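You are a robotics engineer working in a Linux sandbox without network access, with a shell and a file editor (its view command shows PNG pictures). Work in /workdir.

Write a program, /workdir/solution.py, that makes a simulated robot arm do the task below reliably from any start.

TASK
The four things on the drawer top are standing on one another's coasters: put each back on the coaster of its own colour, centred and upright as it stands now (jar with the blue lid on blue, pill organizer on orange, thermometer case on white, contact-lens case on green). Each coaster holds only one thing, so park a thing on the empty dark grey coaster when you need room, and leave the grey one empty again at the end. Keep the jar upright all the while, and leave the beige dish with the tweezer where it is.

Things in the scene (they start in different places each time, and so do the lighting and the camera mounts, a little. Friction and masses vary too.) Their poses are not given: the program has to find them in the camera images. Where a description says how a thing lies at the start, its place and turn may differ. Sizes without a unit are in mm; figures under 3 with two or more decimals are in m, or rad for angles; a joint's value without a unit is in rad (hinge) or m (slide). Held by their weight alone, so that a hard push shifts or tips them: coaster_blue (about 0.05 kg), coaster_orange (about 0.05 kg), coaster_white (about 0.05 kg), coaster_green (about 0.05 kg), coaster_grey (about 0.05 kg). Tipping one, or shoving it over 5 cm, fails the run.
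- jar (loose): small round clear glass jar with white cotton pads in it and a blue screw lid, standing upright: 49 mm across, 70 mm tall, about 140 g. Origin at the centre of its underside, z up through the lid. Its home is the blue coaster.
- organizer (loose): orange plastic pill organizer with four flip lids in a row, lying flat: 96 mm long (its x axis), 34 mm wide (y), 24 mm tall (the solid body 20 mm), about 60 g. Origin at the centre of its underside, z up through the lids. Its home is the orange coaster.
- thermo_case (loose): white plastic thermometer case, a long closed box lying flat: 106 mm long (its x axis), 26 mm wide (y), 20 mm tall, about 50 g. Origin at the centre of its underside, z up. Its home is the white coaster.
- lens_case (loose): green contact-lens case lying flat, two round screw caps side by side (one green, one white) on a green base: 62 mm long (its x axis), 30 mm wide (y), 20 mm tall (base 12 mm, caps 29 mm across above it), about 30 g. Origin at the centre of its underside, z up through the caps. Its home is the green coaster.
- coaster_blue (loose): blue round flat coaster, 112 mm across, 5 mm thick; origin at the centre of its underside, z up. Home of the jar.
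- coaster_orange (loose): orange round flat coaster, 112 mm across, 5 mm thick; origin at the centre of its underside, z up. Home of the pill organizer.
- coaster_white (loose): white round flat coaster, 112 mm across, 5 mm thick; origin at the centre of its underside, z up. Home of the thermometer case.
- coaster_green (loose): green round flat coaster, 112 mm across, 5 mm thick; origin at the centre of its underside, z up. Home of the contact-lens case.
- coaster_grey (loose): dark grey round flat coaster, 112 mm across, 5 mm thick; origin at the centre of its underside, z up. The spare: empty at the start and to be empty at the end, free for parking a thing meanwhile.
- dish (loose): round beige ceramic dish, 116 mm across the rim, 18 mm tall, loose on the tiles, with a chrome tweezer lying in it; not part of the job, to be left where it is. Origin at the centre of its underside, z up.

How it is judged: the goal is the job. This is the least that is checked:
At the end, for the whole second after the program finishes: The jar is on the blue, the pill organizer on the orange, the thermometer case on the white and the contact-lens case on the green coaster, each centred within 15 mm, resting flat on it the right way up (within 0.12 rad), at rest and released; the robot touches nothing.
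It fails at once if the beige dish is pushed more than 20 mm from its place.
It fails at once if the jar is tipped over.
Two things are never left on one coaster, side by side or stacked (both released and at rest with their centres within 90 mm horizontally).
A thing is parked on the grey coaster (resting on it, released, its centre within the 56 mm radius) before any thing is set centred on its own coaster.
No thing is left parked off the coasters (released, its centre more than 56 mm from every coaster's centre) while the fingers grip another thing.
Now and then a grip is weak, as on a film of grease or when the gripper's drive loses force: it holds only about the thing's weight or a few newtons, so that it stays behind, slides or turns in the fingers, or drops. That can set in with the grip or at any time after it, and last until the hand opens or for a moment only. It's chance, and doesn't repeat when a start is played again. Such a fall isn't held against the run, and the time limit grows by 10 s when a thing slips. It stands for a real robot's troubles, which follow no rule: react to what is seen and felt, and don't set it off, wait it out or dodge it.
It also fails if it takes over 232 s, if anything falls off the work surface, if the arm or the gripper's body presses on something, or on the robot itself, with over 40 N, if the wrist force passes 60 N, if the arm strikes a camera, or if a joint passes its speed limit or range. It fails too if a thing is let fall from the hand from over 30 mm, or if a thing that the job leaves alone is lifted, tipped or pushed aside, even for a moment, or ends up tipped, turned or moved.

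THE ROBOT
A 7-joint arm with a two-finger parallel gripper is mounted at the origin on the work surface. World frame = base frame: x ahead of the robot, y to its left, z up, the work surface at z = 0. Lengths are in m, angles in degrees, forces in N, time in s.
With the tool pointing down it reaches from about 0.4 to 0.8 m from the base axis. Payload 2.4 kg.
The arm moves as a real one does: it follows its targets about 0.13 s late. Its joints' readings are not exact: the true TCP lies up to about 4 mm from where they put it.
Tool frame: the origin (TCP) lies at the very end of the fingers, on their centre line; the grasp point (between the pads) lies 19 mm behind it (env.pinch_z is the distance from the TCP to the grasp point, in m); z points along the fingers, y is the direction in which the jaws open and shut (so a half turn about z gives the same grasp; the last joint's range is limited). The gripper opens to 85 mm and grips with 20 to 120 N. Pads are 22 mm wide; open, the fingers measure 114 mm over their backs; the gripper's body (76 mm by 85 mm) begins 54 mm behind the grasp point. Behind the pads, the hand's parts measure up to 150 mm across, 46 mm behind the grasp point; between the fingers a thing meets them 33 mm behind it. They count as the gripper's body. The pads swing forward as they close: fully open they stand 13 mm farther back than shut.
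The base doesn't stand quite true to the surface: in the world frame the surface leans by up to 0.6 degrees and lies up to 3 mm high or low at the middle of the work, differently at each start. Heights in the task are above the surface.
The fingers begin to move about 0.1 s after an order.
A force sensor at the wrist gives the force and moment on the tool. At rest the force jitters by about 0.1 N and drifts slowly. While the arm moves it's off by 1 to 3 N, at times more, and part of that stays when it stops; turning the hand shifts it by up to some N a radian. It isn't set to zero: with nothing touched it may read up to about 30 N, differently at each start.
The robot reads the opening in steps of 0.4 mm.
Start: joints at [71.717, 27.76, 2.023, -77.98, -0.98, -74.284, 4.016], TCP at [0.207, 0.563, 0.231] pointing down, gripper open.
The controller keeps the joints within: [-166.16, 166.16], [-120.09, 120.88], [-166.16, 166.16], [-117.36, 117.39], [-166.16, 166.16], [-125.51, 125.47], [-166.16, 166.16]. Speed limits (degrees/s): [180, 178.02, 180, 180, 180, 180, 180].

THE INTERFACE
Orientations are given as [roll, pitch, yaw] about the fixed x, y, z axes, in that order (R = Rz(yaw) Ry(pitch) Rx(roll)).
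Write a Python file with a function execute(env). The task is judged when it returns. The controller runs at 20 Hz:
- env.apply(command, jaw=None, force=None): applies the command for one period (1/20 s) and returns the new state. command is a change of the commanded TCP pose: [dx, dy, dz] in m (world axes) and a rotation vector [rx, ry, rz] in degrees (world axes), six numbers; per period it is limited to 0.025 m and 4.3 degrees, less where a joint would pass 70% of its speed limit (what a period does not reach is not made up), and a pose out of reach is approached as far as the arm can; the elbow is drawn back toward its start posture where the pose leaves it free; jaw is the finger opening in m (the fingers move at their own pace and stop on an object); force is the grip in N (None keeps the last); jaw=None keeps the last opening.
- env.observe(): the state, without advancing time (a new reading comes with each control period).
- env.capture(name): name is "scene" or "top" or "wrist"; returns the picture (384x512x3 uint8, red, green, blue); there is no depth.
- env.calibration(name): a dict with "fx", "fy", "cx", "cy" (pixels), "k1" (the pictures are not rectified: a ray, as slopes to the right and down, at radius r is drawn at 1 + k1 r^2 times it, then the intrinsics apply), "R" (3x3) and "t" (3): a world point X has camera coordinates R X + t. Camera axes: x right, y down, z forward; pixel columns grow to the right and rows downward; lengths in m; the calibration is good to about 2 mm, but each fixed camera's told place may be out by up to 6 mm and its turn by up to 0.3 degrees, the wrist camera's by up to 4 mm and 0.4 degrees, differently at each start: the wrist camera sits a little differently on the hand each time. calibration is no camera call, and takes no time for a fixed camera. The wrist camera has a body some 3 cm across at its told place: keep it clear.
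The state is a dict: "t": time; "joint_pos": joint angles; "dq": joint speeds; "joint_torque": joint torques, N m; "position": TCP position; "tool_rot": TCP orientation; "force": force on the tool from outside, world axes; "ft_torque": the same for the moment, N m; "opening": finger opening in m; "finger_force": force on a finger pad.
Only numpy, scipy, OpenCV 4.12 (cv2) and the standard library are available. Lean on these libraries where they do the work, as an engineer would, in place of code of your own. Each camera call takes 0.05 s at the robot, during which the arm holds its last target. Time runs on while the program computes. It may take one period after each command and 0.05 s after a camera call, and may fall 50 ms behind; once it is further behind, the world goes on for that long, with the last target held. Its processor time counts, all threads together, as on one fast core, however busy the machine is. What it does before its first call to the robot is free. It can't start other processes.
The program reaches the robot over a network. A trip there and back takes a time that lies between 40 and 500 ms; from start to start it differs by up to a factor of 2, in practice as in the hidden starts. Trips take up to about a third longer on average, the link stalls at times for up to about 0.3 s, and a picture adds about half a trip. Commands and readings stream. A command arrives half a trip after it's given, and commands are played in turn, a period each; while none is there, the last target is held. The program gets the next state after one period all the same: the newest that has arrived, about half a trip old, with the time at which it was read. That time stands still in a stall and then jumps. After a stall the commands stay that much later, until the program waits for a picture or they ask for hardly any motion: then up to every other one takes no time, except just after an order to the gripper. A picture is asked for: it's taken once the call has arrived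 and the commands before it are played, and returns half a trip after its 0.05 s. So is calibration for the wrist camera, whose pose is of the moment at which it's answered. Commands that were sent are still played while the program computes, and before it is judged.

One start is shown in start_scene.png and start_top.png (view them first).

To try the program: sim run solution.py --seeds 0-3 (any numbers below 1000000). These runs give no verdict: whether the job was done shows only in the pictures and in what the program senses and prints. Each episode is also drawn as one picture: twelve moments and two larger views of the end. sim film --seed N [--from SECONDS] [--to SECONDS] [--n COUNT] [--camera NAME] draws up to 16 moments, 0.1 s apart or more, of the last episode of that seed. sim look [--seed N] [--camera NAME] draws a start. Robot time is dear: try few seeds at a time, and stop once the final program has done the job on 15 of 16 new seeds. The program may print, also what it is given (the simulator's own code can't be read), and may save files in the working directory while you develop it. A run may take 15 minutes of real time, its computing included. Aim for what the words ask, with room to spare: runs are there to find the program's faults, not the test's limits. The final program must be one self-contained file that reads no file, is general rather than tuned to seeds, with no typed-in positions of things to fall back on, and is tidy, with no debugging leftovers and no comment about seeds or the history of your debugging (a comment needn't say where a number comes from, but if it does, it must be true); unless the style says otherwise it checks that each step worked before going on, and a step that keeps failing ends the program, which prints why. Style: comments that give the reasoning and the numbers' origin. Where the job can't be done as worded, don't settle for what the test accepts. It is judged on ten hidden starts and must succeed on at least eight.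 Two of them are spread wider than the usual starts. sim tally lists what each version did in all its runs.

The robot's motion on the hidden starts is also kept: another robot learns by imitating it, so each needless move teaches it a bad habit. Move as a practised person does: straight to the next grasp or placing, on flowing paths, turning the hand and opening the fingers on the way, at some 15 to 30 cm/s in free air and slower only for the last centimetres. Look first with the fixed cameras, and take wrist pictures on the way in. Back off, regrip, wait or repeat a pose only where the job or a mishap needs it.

View /workdir/start_scene.png

View /workdir/start_top.png

```bash
cd /workdir; ls -la; sim --help; sim run --help; sim look --help; sim film --help; nproc; python3 -V
```

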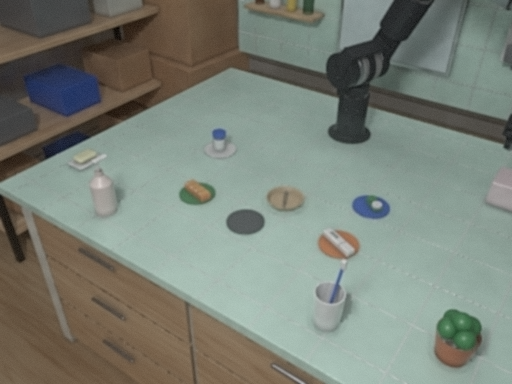

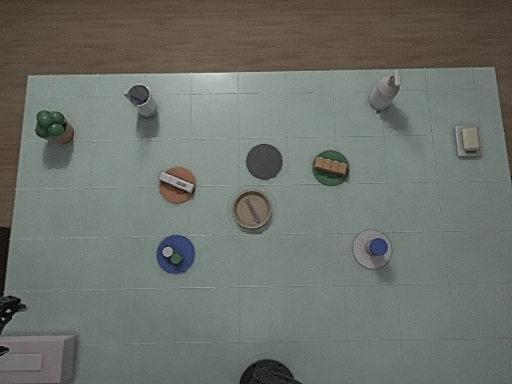

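```text
total 516
drwxr-xr-x  3 agent agent   4096 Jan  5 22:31 .
drwxr-xr-x 23 root  root    4096 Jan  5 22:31 ..
drwxr-xr-x  2 agent agent   4096 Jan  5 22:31 pics
-rw-r--r--  1 agent agent 258350 Jan  1  1970 start_scene.png
-rw-r--r--  1 agent agent 253108 Jan  1  1970 start_top.png
usage: sim [-h] {run,look,film,tally} ...

positional arguments:
  {run,look,film,tally}

options:
  -h, --help            show this help message and exit
usage: sim run [-h] [--seeds SEEDS] [--film] program

positional arguments:
  program

options:
  -h, --help     show this help message and exit
  --seeds SEEDS
  --film
usage: sim look [-h] [--seed SEED] [--camera CAMERA]

options:
  -h, --help       show this help message and exit
  --seed SEED
  --camera CAMERA
usage: sim film [-h] [--seed SEED] [--from START] [--to STOP] [--n N]
                [--camera CAMERA]

options:
  -h, --help       show this help message and exit
  --seed SEED
  --from START
  --to STOP
  --n N
  --camera CAMERA
4
Python 3.13.15
```

```bash
cd /workdir; for s in 0 1 2 3 4 5; do sim look --seed $s --camera top; done; sim look --seed 0 --camera wrist; sim look --seed 1; ls -la pics; sim tally
```

```text
picture: /workdir/pics/look_1.png
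picture: /workdir/pics/look_2.png
picture: /workdir/pics/look_3.png
picture: /workdir/pics/look_4.png
picture: /workdir/pics/look_5.png
picture: /workdir/pics/look_6.png
picture: /workdir/pics/look_7.png
picture: /workdir/pics/look_8.png
total 2036
drwxr-xr-x 2 agent agent   4096 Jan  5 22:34 .
drwxr-xr-x 3 agent agent   4096 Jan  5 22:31 ..
-rw-r--r-- 1 agent agent 251961 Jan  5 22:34 look_1.png
-rw-r--r-- 1 agent agent 259089 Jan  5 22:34 look_2.png
-rw-r--r-- 1 agent agent 259160 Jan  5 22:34 look_3.png
-rw-r--r-- 1 agent agent 252936 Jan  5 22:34 look_4.png
-rw-r--r-- 1 agent agent 256675 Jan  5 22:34 look_5.png
-rw-r--r-- 1 agent agent 258309 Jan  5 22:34 look_6.png
-rw-r--r-- 1 agent agent 251444 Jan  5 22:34 look_7.png
-rw-r--r-- 1 agent agent 267668 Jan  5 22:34 look_8.png
no runs yet
```

```bash
cd /workdir; python3 -c "
import cv2,numpy as np
im=[cv2.imread(f'pics/look_{i}.png') for i in range(1,9)]
print([i.shape for i in im])
im.append(im[0]*0)
cv2.imwrite('m.png',np.vstack([np.hstack(im[i:i+3]) for i in (0,3,6)]))"
```

View /workdir/m.png

```text
[(384, 512, 3), (384, 512, 3), (384, 512, 3), (384, 512, 3), (384, 512, 3), (384, 512, 3), (384, 512, 3), (384, 512, 3)]
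```

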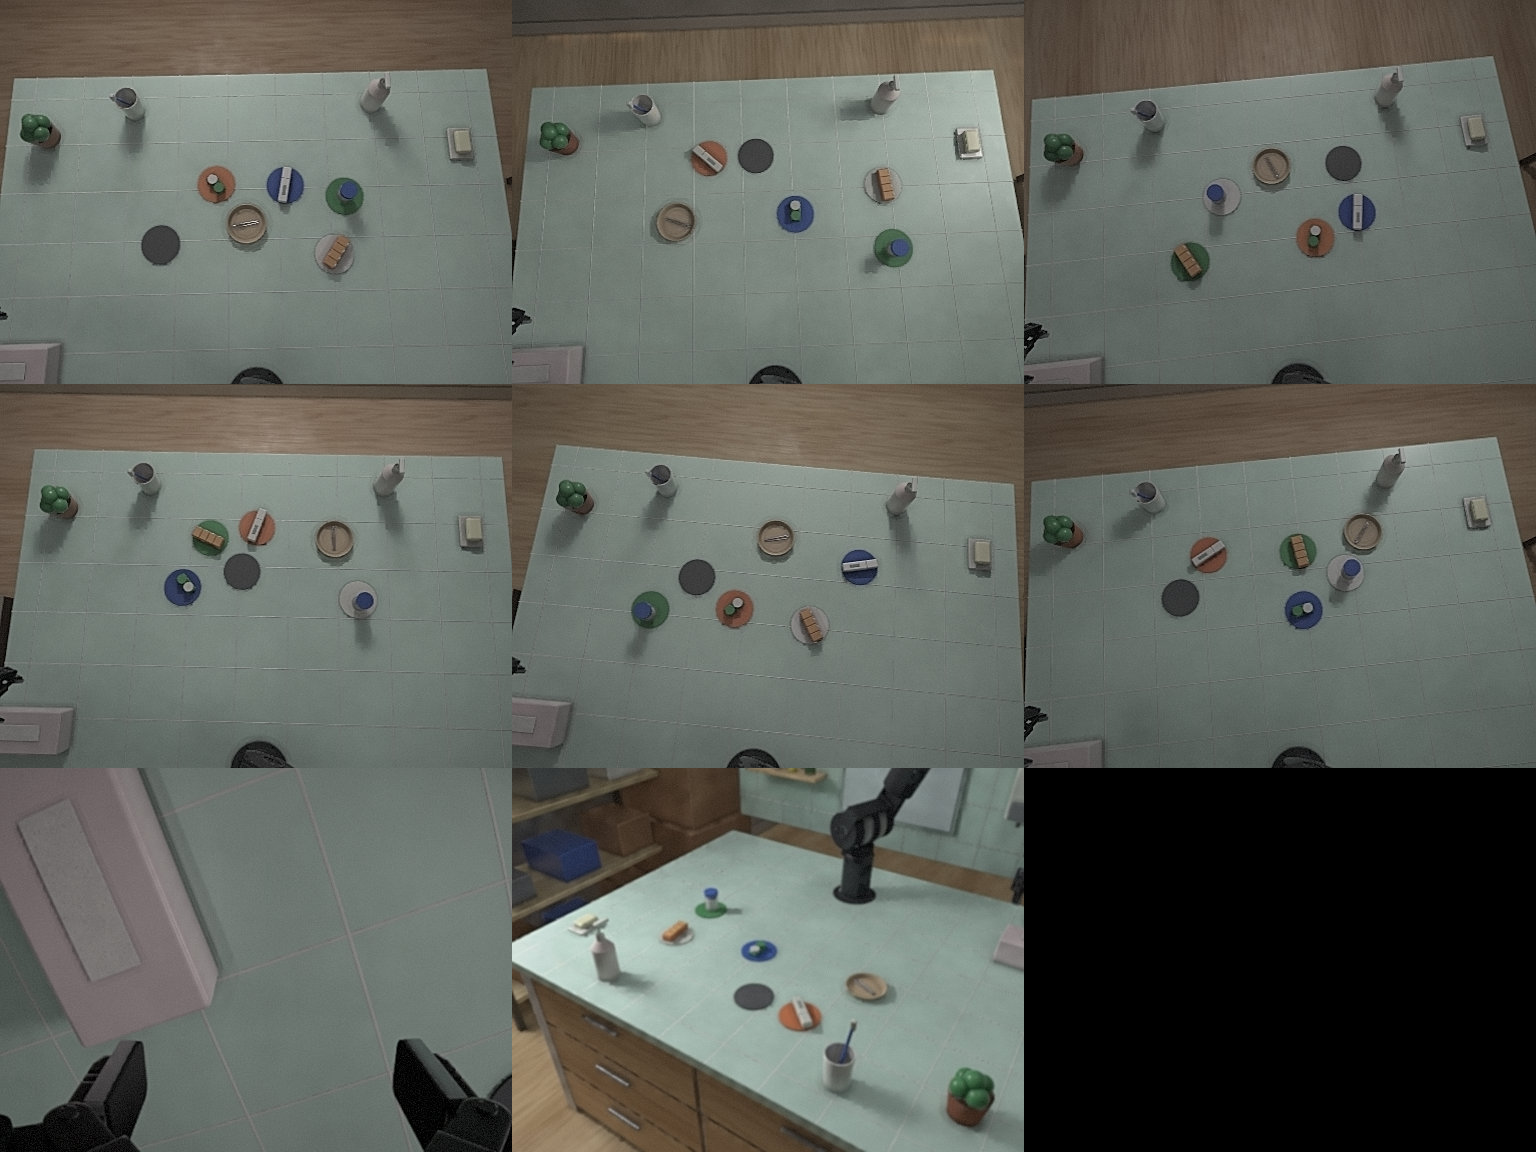

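```bash
cd /workdir; mkdir -p data; cat > probe0.py <<'E'
import pickle, time, numpy as np
def execute(env):
    s=env.observe(); d={'s':s}
    for n in ('top','scene'):
        d[n]=env.capture(n); d[n+'_cal']=env.calibration(n); print(n,env.observe()['t'])
    d['wrist_cal']=env.calibration('wrist'); print(env.observe()['t'])
    for n in ('top','scene','wrist'):
        c=d[n+'_cal']; R=np.array(c['R']); print(n,{k:c[k] for k in ('fx','fy','cx','cy','k1')},np.round(-R.T@np.array(c['t']),3),np.round(R,3).tolist())
    print(s, env.pinch_z)
    pickle.dump(d,open('/workdir/data/p0_%d.pkl'%(time.time()*1000),'wb'))
E
sim run probe0.py --seeds 0-3; ls data
```

```text
seed 0: ran (2.39 s)
  peaks (forces smoothed over 0.04 s; joint_speed as a share of its limit): {'wrist_N': 0.02, 'joint_speed': 0.0}
  printed:
    top 0.2667
    scene 0.7167
    0.975
    top {'fx': 396.0492272934307, 'fy': 396.0492272934307, 'cx': 260.07182427286983, 'cy': 191.5016974137487, 'k1': 0.01112422920397497} [ 0.324 -0.024  1.158] [[-0.026, -1.0, -0.008], [-0.978, 0.027, -0.208], [0.208, 0.002, -0.978]]
    scene {'fx': 500.4391067877791, 'fy': 500.4391067877791, 'cx': 260.96389309555644, 'cy': 191.82449728632588, 'k1': 0.042134418192673335} [1.538 0.668 0.929] [[-0.569, 0.823, 0.013], [0.486, 0.349, -0.801], [-0.663, -0.449, -0.598]]
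    wrist {'fx': 428.20691249106017, 'fy': 428.20691249106017, 'cx': 252.28107034477833, 'cy': 191.42864421172754, 'k1': -0.11728500098605106} [0.228 0.634 0.373] [[0.938, -0.345, -0.0], [-0.33, -0.898, 0.292], [-0.101, -0.274, -0.957]]
    {'t': 0.0, 'joint_pos': array([ 71.71612038,  27.76025191,   2.02867092, -78.02860312,
            -0.97468769, -74.28685926,   4.01862461]), 'dq': array([-0.04219229, -0.03779126, -0.0222384 , -0.00996449,  0.00375812,
           -0.03048286,  0.00644497]), 'joint_torque': array([-5.23217432e-02, -3.92842701e+01, -1.53152498e+00,  1.42264827e+01,
           -6.11957775e-01, -9.05909241e-03,  1.09650237e-02]), 'position': array([0.20711204, 0.56269471, 0.23091267]), 'tool_rot': array([-1.79997339e+02,  5.90385918e-02,  6.97927068e+01]), 'force': array([  3.64192398,   6.91606512, -11.5790686 ]), 'ft_torque': array([ 0.16745406, -0.21789859, -0.07916207]), 'finger_force': 0.0, 'opening': 0.085442} 0.0187
seed 1: ran (2.12 s)
  peaks (forces smoothed over 0.04 s; joint_speed as a share of its limit): {'wrist_N': 0.02, 'joint_speed': 0.0}
  printed:
    top 0.2333
    scene 0.5
    0.7333
    top {'fx': 396.0492272934307, 'fy': 396.0492272934307, 'cx': 260.07182427286983, 'cy': 191.5016974137487, 'k1': 0.01112422920397497} [ 0.316 -0.006  1.178] [[-0.04, -0.999, -0.009], [-0.977, 0.041, -0.208], [0.208, 0.0, -0.978]]
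    scene {'fx': 500.4391067877791, 'fy': 500.4391067877791, 'cx': 260.96389309555644, 'cy': 191.82449728632588, 'k1': 0.042134418192673335} [1.548 0.653 0.875] [[-0.552, 0.834, 0.011], [0.481, 0.329, -0.813], [-0.682, -0.443, -0.583]]
    wrist {'fx': 428.20691249106017, 'fy': 428.20691249106017, 'cx': 252.28107034477833, 'cy': 191.42864421172754, 'k1': -0.11728500098605106} [0.228 0.634 0.373] [[0.938, -0.345, -0.0], [-0.33, -0.898, 0.292], [-0.101, -0.274, -0.956]]
    {'t': 0.0, 'joint_pos': array([ 71.71852377,  27.81872452,   2.02687442, -77.98354826,
            -0.97416836, -74.28354155,   4.01584692]), 'dq': array([-0.03038099,  0.00300908,  0.02321798,  0.05663854,  0.01238771,
            0.04219304,  0.01876786]), 'joint_torque': array([-3.04886955e-01, -3.48822037e+01, -1.59428738e+00,  1.66749271e+01,
           -6.15347840e-01,  1.37437015e-02,  1.07666279e-02]), 'position': array([0.20719404, 0.56299626, 0.23060945]), 'tool_rot': array([-1.79996486e+02,  6.92210826e-02,  6.97954147e+01]), 'force': array([ 1.00678888, -6.65297276, -2.98742982]), 'ft_torque': array([-0.07119946,  0.01724473, -0.07717929]), 'finger_force': 0.0, 'opening': 0.085442} 0.0187
seed 2: ran (2.32 s)
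  peaks (forces smoothed over 0.04 s; joint_speed as a share of its limit): {'wrist_N': 0.02, 'joint_speed': 0.0}
  printed:
    top 0.3
    scene 0.6833
    0.9
    top {'fx': 396.0492272934307, 'fy': 396.0492272934307, 'cx': 260.07182427286983, 'cy': 191.5016974137487, 'k1': 0.01112422920397497} [0.316 0.002 1.181] [[-0.105, -0.995, -0.005], [-0.971, 0.103, -0.214], [0.213, -0.018, -0.977]]
    scene {'fx': 500.4391067877791, 'fy': 500.4391067877791, 'cx': 260.96389309555644, 'cy': 191.82449728632588, 'k1': 0.042134418192673335} [1.556 0.673 0.914] [[-0.562, 0.827, -0.015], [0.498, 0.324, -0.804], [-0.66, -0.46, -0.594]]
    wrist {'fx': 428.20691249106017, 'fy': 428.20691249106017, 'cx': 252.28107034477833, 'cy': 191.42864421172754, 'k1': -0.11728500098605106} [0.228 0.634 0.373] [[0.938, -0.345, -0.0], [-0.33, -0.898, 0.292], [-0.101, -0.274, -0.957]]
    {'t': 0.0, 'joint_pos': array([ 71.71919659,  27.76158936,   2.02757318, -78.02869474,
            -0.97584564, -74.28195562,   4.01678983]), 'dq': array([ 0.02035425,  0.0162413 ,  0.0209555 , -0.0307434 ,  0.02533675,
            0.01653461, -0.00524896]), 'joint_torque': array([ 6.25770900e-03, -3.93483718e+01, -1.52717801e+00,  1.42144146e+01,
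           -6.05315579e-01, -1.22789549e-02, -1.86966285e-03]), 'position': array([0.20710426, 0.56272389, 0.23089979]), 'tool_rot': array([-1.79998670e+02,  5.54802551e-02,  6.97969609e+01]), 'force': array([-0.27304566, -2.48612415, -9.95272777]), 'ft_torque': array([ 0.0865368 ,  0.13985806, -0.03849231]), 'finger_force': 0.0, 'opening': 0.085442} 0.0187
seed 3: ran (2.22 s)
  peaks (forces smoothed over 0.04 s; joint_speed as a share of its limit): {'wrist_N': 0.03, 'joint_speed': 0.0}
  printed:
    top 0.2667
    scene 0.5917
    0.8167
    top {'fx': 396.0492272934307, 'fy': 396.0492272934307, 'cx': 260.07182427286983, 'cy': 191.5016974137487, 'k1': 0.01112422920397497} [ 0.319 -0.01   1.178] [[0.023, -1.0, -0.009], [-0.981, -0.021, -0.192], [0.192, 0.013, -0.981]]
    scene {'fx': 500.4391067877791, 'fy': 500.4391067877791, 'cx': 260.96389309555644, 'cy': 191.82449728632588, 'k1': 0.042134418192673335} [1.547 0.662 0.919] [[-0.563, 0.826, -0.01], [0.5, 0.331, -0.8], [-0.658, -0.455, -0.6]]
    wrist {'fx': 428.20691249106017, 'fy': 428.20691249106017, 'cx': 252.28107034477833, 'cy': 191.42864421172754, 'k1': -0.11728500098605106} [0.228 0.634 0.373] [[0.938, -0.345, -0.0], [-0.33, -0.897, 0.293], [-0.101, -0.275, -0.956]]
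    {'t': 0.0, 'joint_pos': array([ 71.71660678,  27.81899039,   2.02579866, -78.02865644,
            -0.97256779, -74.28386437,   4.01722902]), 'dq': array([ 0.00245319,  0.01783492, -0.00630438, -0.04630975,  0.00640291,
            0.01957264, -0.02042787]), 'joint_torque': array([ 3.26684109e-01, -3.51806302e+01, -1.37960490e+00,  1.41986567e+01,
           -5.86986373e-01, -3.96341484e-03,  1.32490349e-02]), 'position': array([0.20711367, 0.56266588, 0.23029855]), 'tool_rot': array([-1.79998408e+02,  1.14906245e-01,  6.97914694e+01]), 'force': array([3.28256745, 0.03276072, 0.3963196 ]), 'ft_torque': array([ 0.00113458, -0.04658151, -0.02731606]), 'finger_force': 0.0, 'opening': 0.085442} 0.0187
4 run
p0_1799188620392.pkl
p0_1799188620409.pkl
p0_1799188620451.pkl
p0_1799188620505.pkl
```

```bash
cd /workdir; mkdir -p looks; time (for s in $(seq 0 39); do f=$(sim look --seed $s --camera top | awk '{print $2}'); mv $f looks/top_$s.png;  f=$(sim look --seed $s --camera wrist | awk '{print $2}'); mv $f looks/wrist_$s.png; done)
python3 -c "
import cv2,numpy as np
im=[cv2.imread(f'looks/top_{i}.png')[90:320,90:430] for i in range(6,36)]
cv2.imwrite('m.png',np.vstack([np.hstack(im[i:i+5]) for i in range(0,30,5)]))
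im=[cv2.resize(cv2.imread(f'looks/wrist_{i}.png')[240:],None,fx=1.5,fy=1.5) for i in range(0,12)]
cv2.imwrite('m2.png',np.vstack([np.hstack(im[i:i+2]) for i in range(0,12,2)]))"
```

View /workdir/m.png

View /workdir/m2.png

```text

real	1m3.601s
user	0m2.017s
sys	0m0.603s
```

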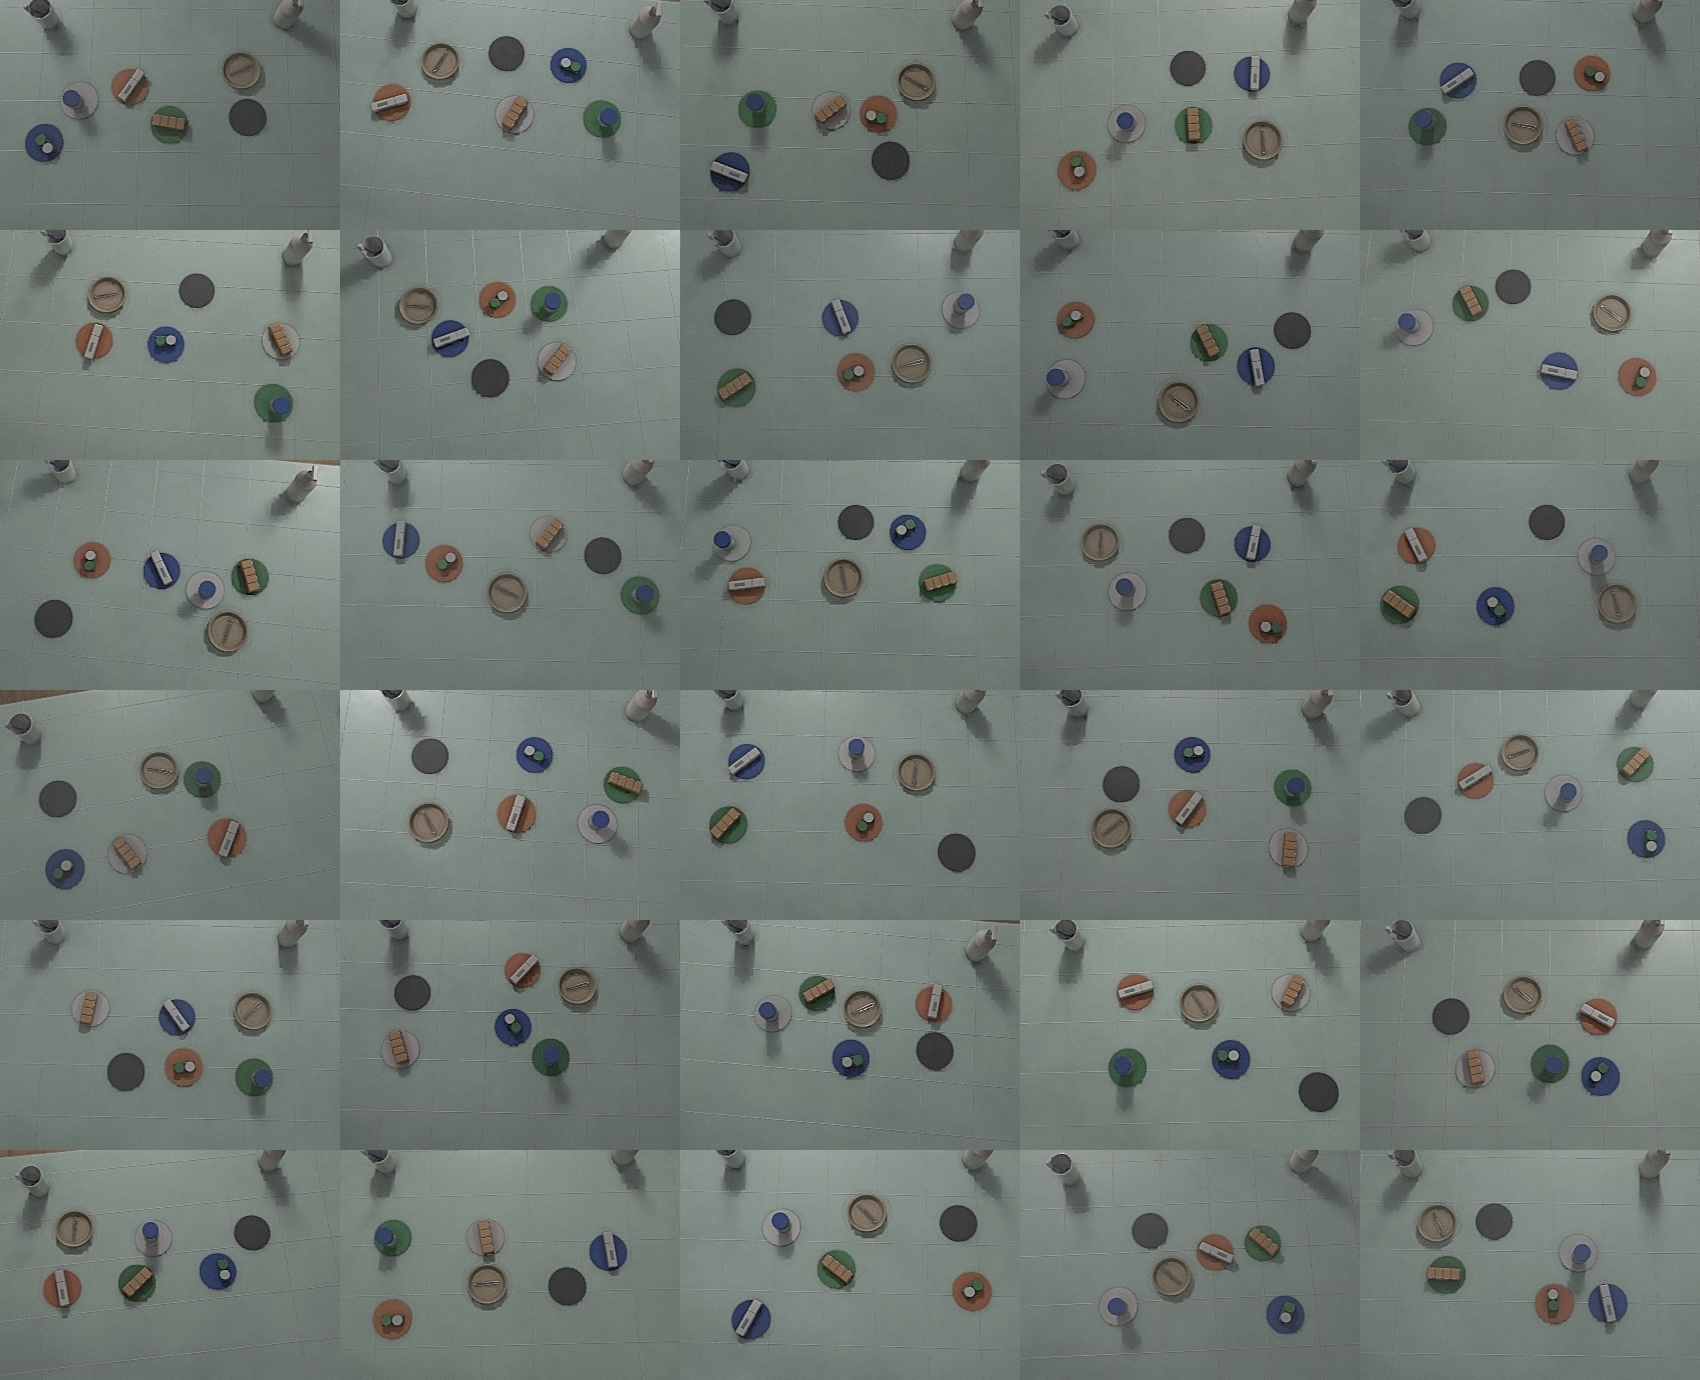

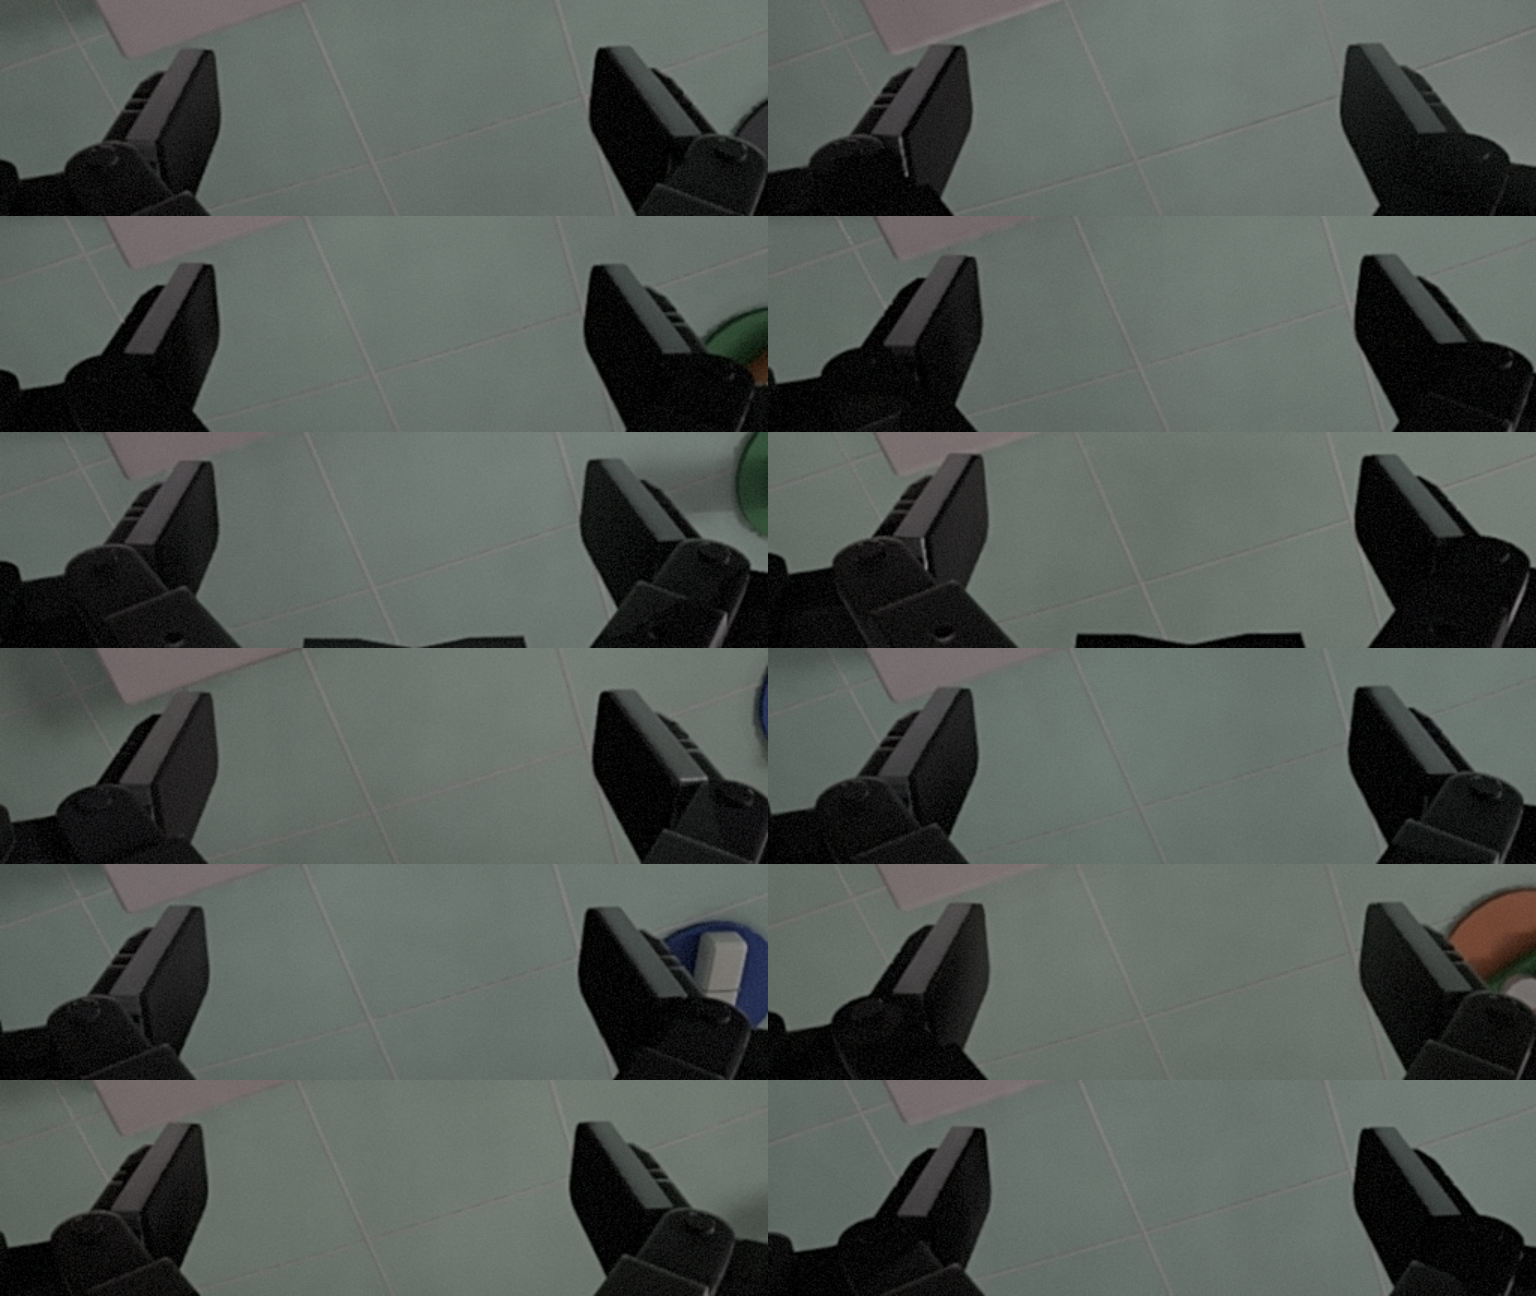

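```bash
cd /workdir; cat > t0.py <<'E'
import pickle,glob,cv2,numpy as np
out=[]
for f in sorted(glob.glob('data/p0_*')):
    d=pickle.load(open(f,'rb')); c=d['top_cal']
    xs=np.arange(0.95,0.2,-0.0015); ys=np.arange(0.6,-0.6,-0.0015)
    Y,X=np.meshgrid(ys,xs); P=np.stack([X,Y,0*X+0.005],-1)@np.array(c['R']).T+c['t']
    p=P[...,:2]/P[...,2:]; p=p*(1+c['k1']*(p**2).sum(-1,keepdims=True))*c['fx']+[c['cx'],c['cy']]
    bg=cv2.medianBlur(d['top'],101).astype(np.float32)
    n=np.clip(d['top']/bg*[135,141,127],0,255).astype(np.uint8)
    print(np.median(d['top'][150:300,100:400].reshape(-1,3),0))
    n=np.clip(d['top']/bg*[125,141,134],0,255).astype(np.uint8)
    out.append(cv2.remap(n,p.astype(np.float32),None,cv2.INTER_LINEAR)[...,::-1])
cv2.imwrite('m.png',np.vstack([np.hstack(out[:2]),np.hstack(out[2:])]))
E
python3 t0.py
```

View /workdir/m.png

```text
[124. 135. 127.]
[118. 129. 122.]
[104. 113. 108.]
[124. 134. 127.]
```

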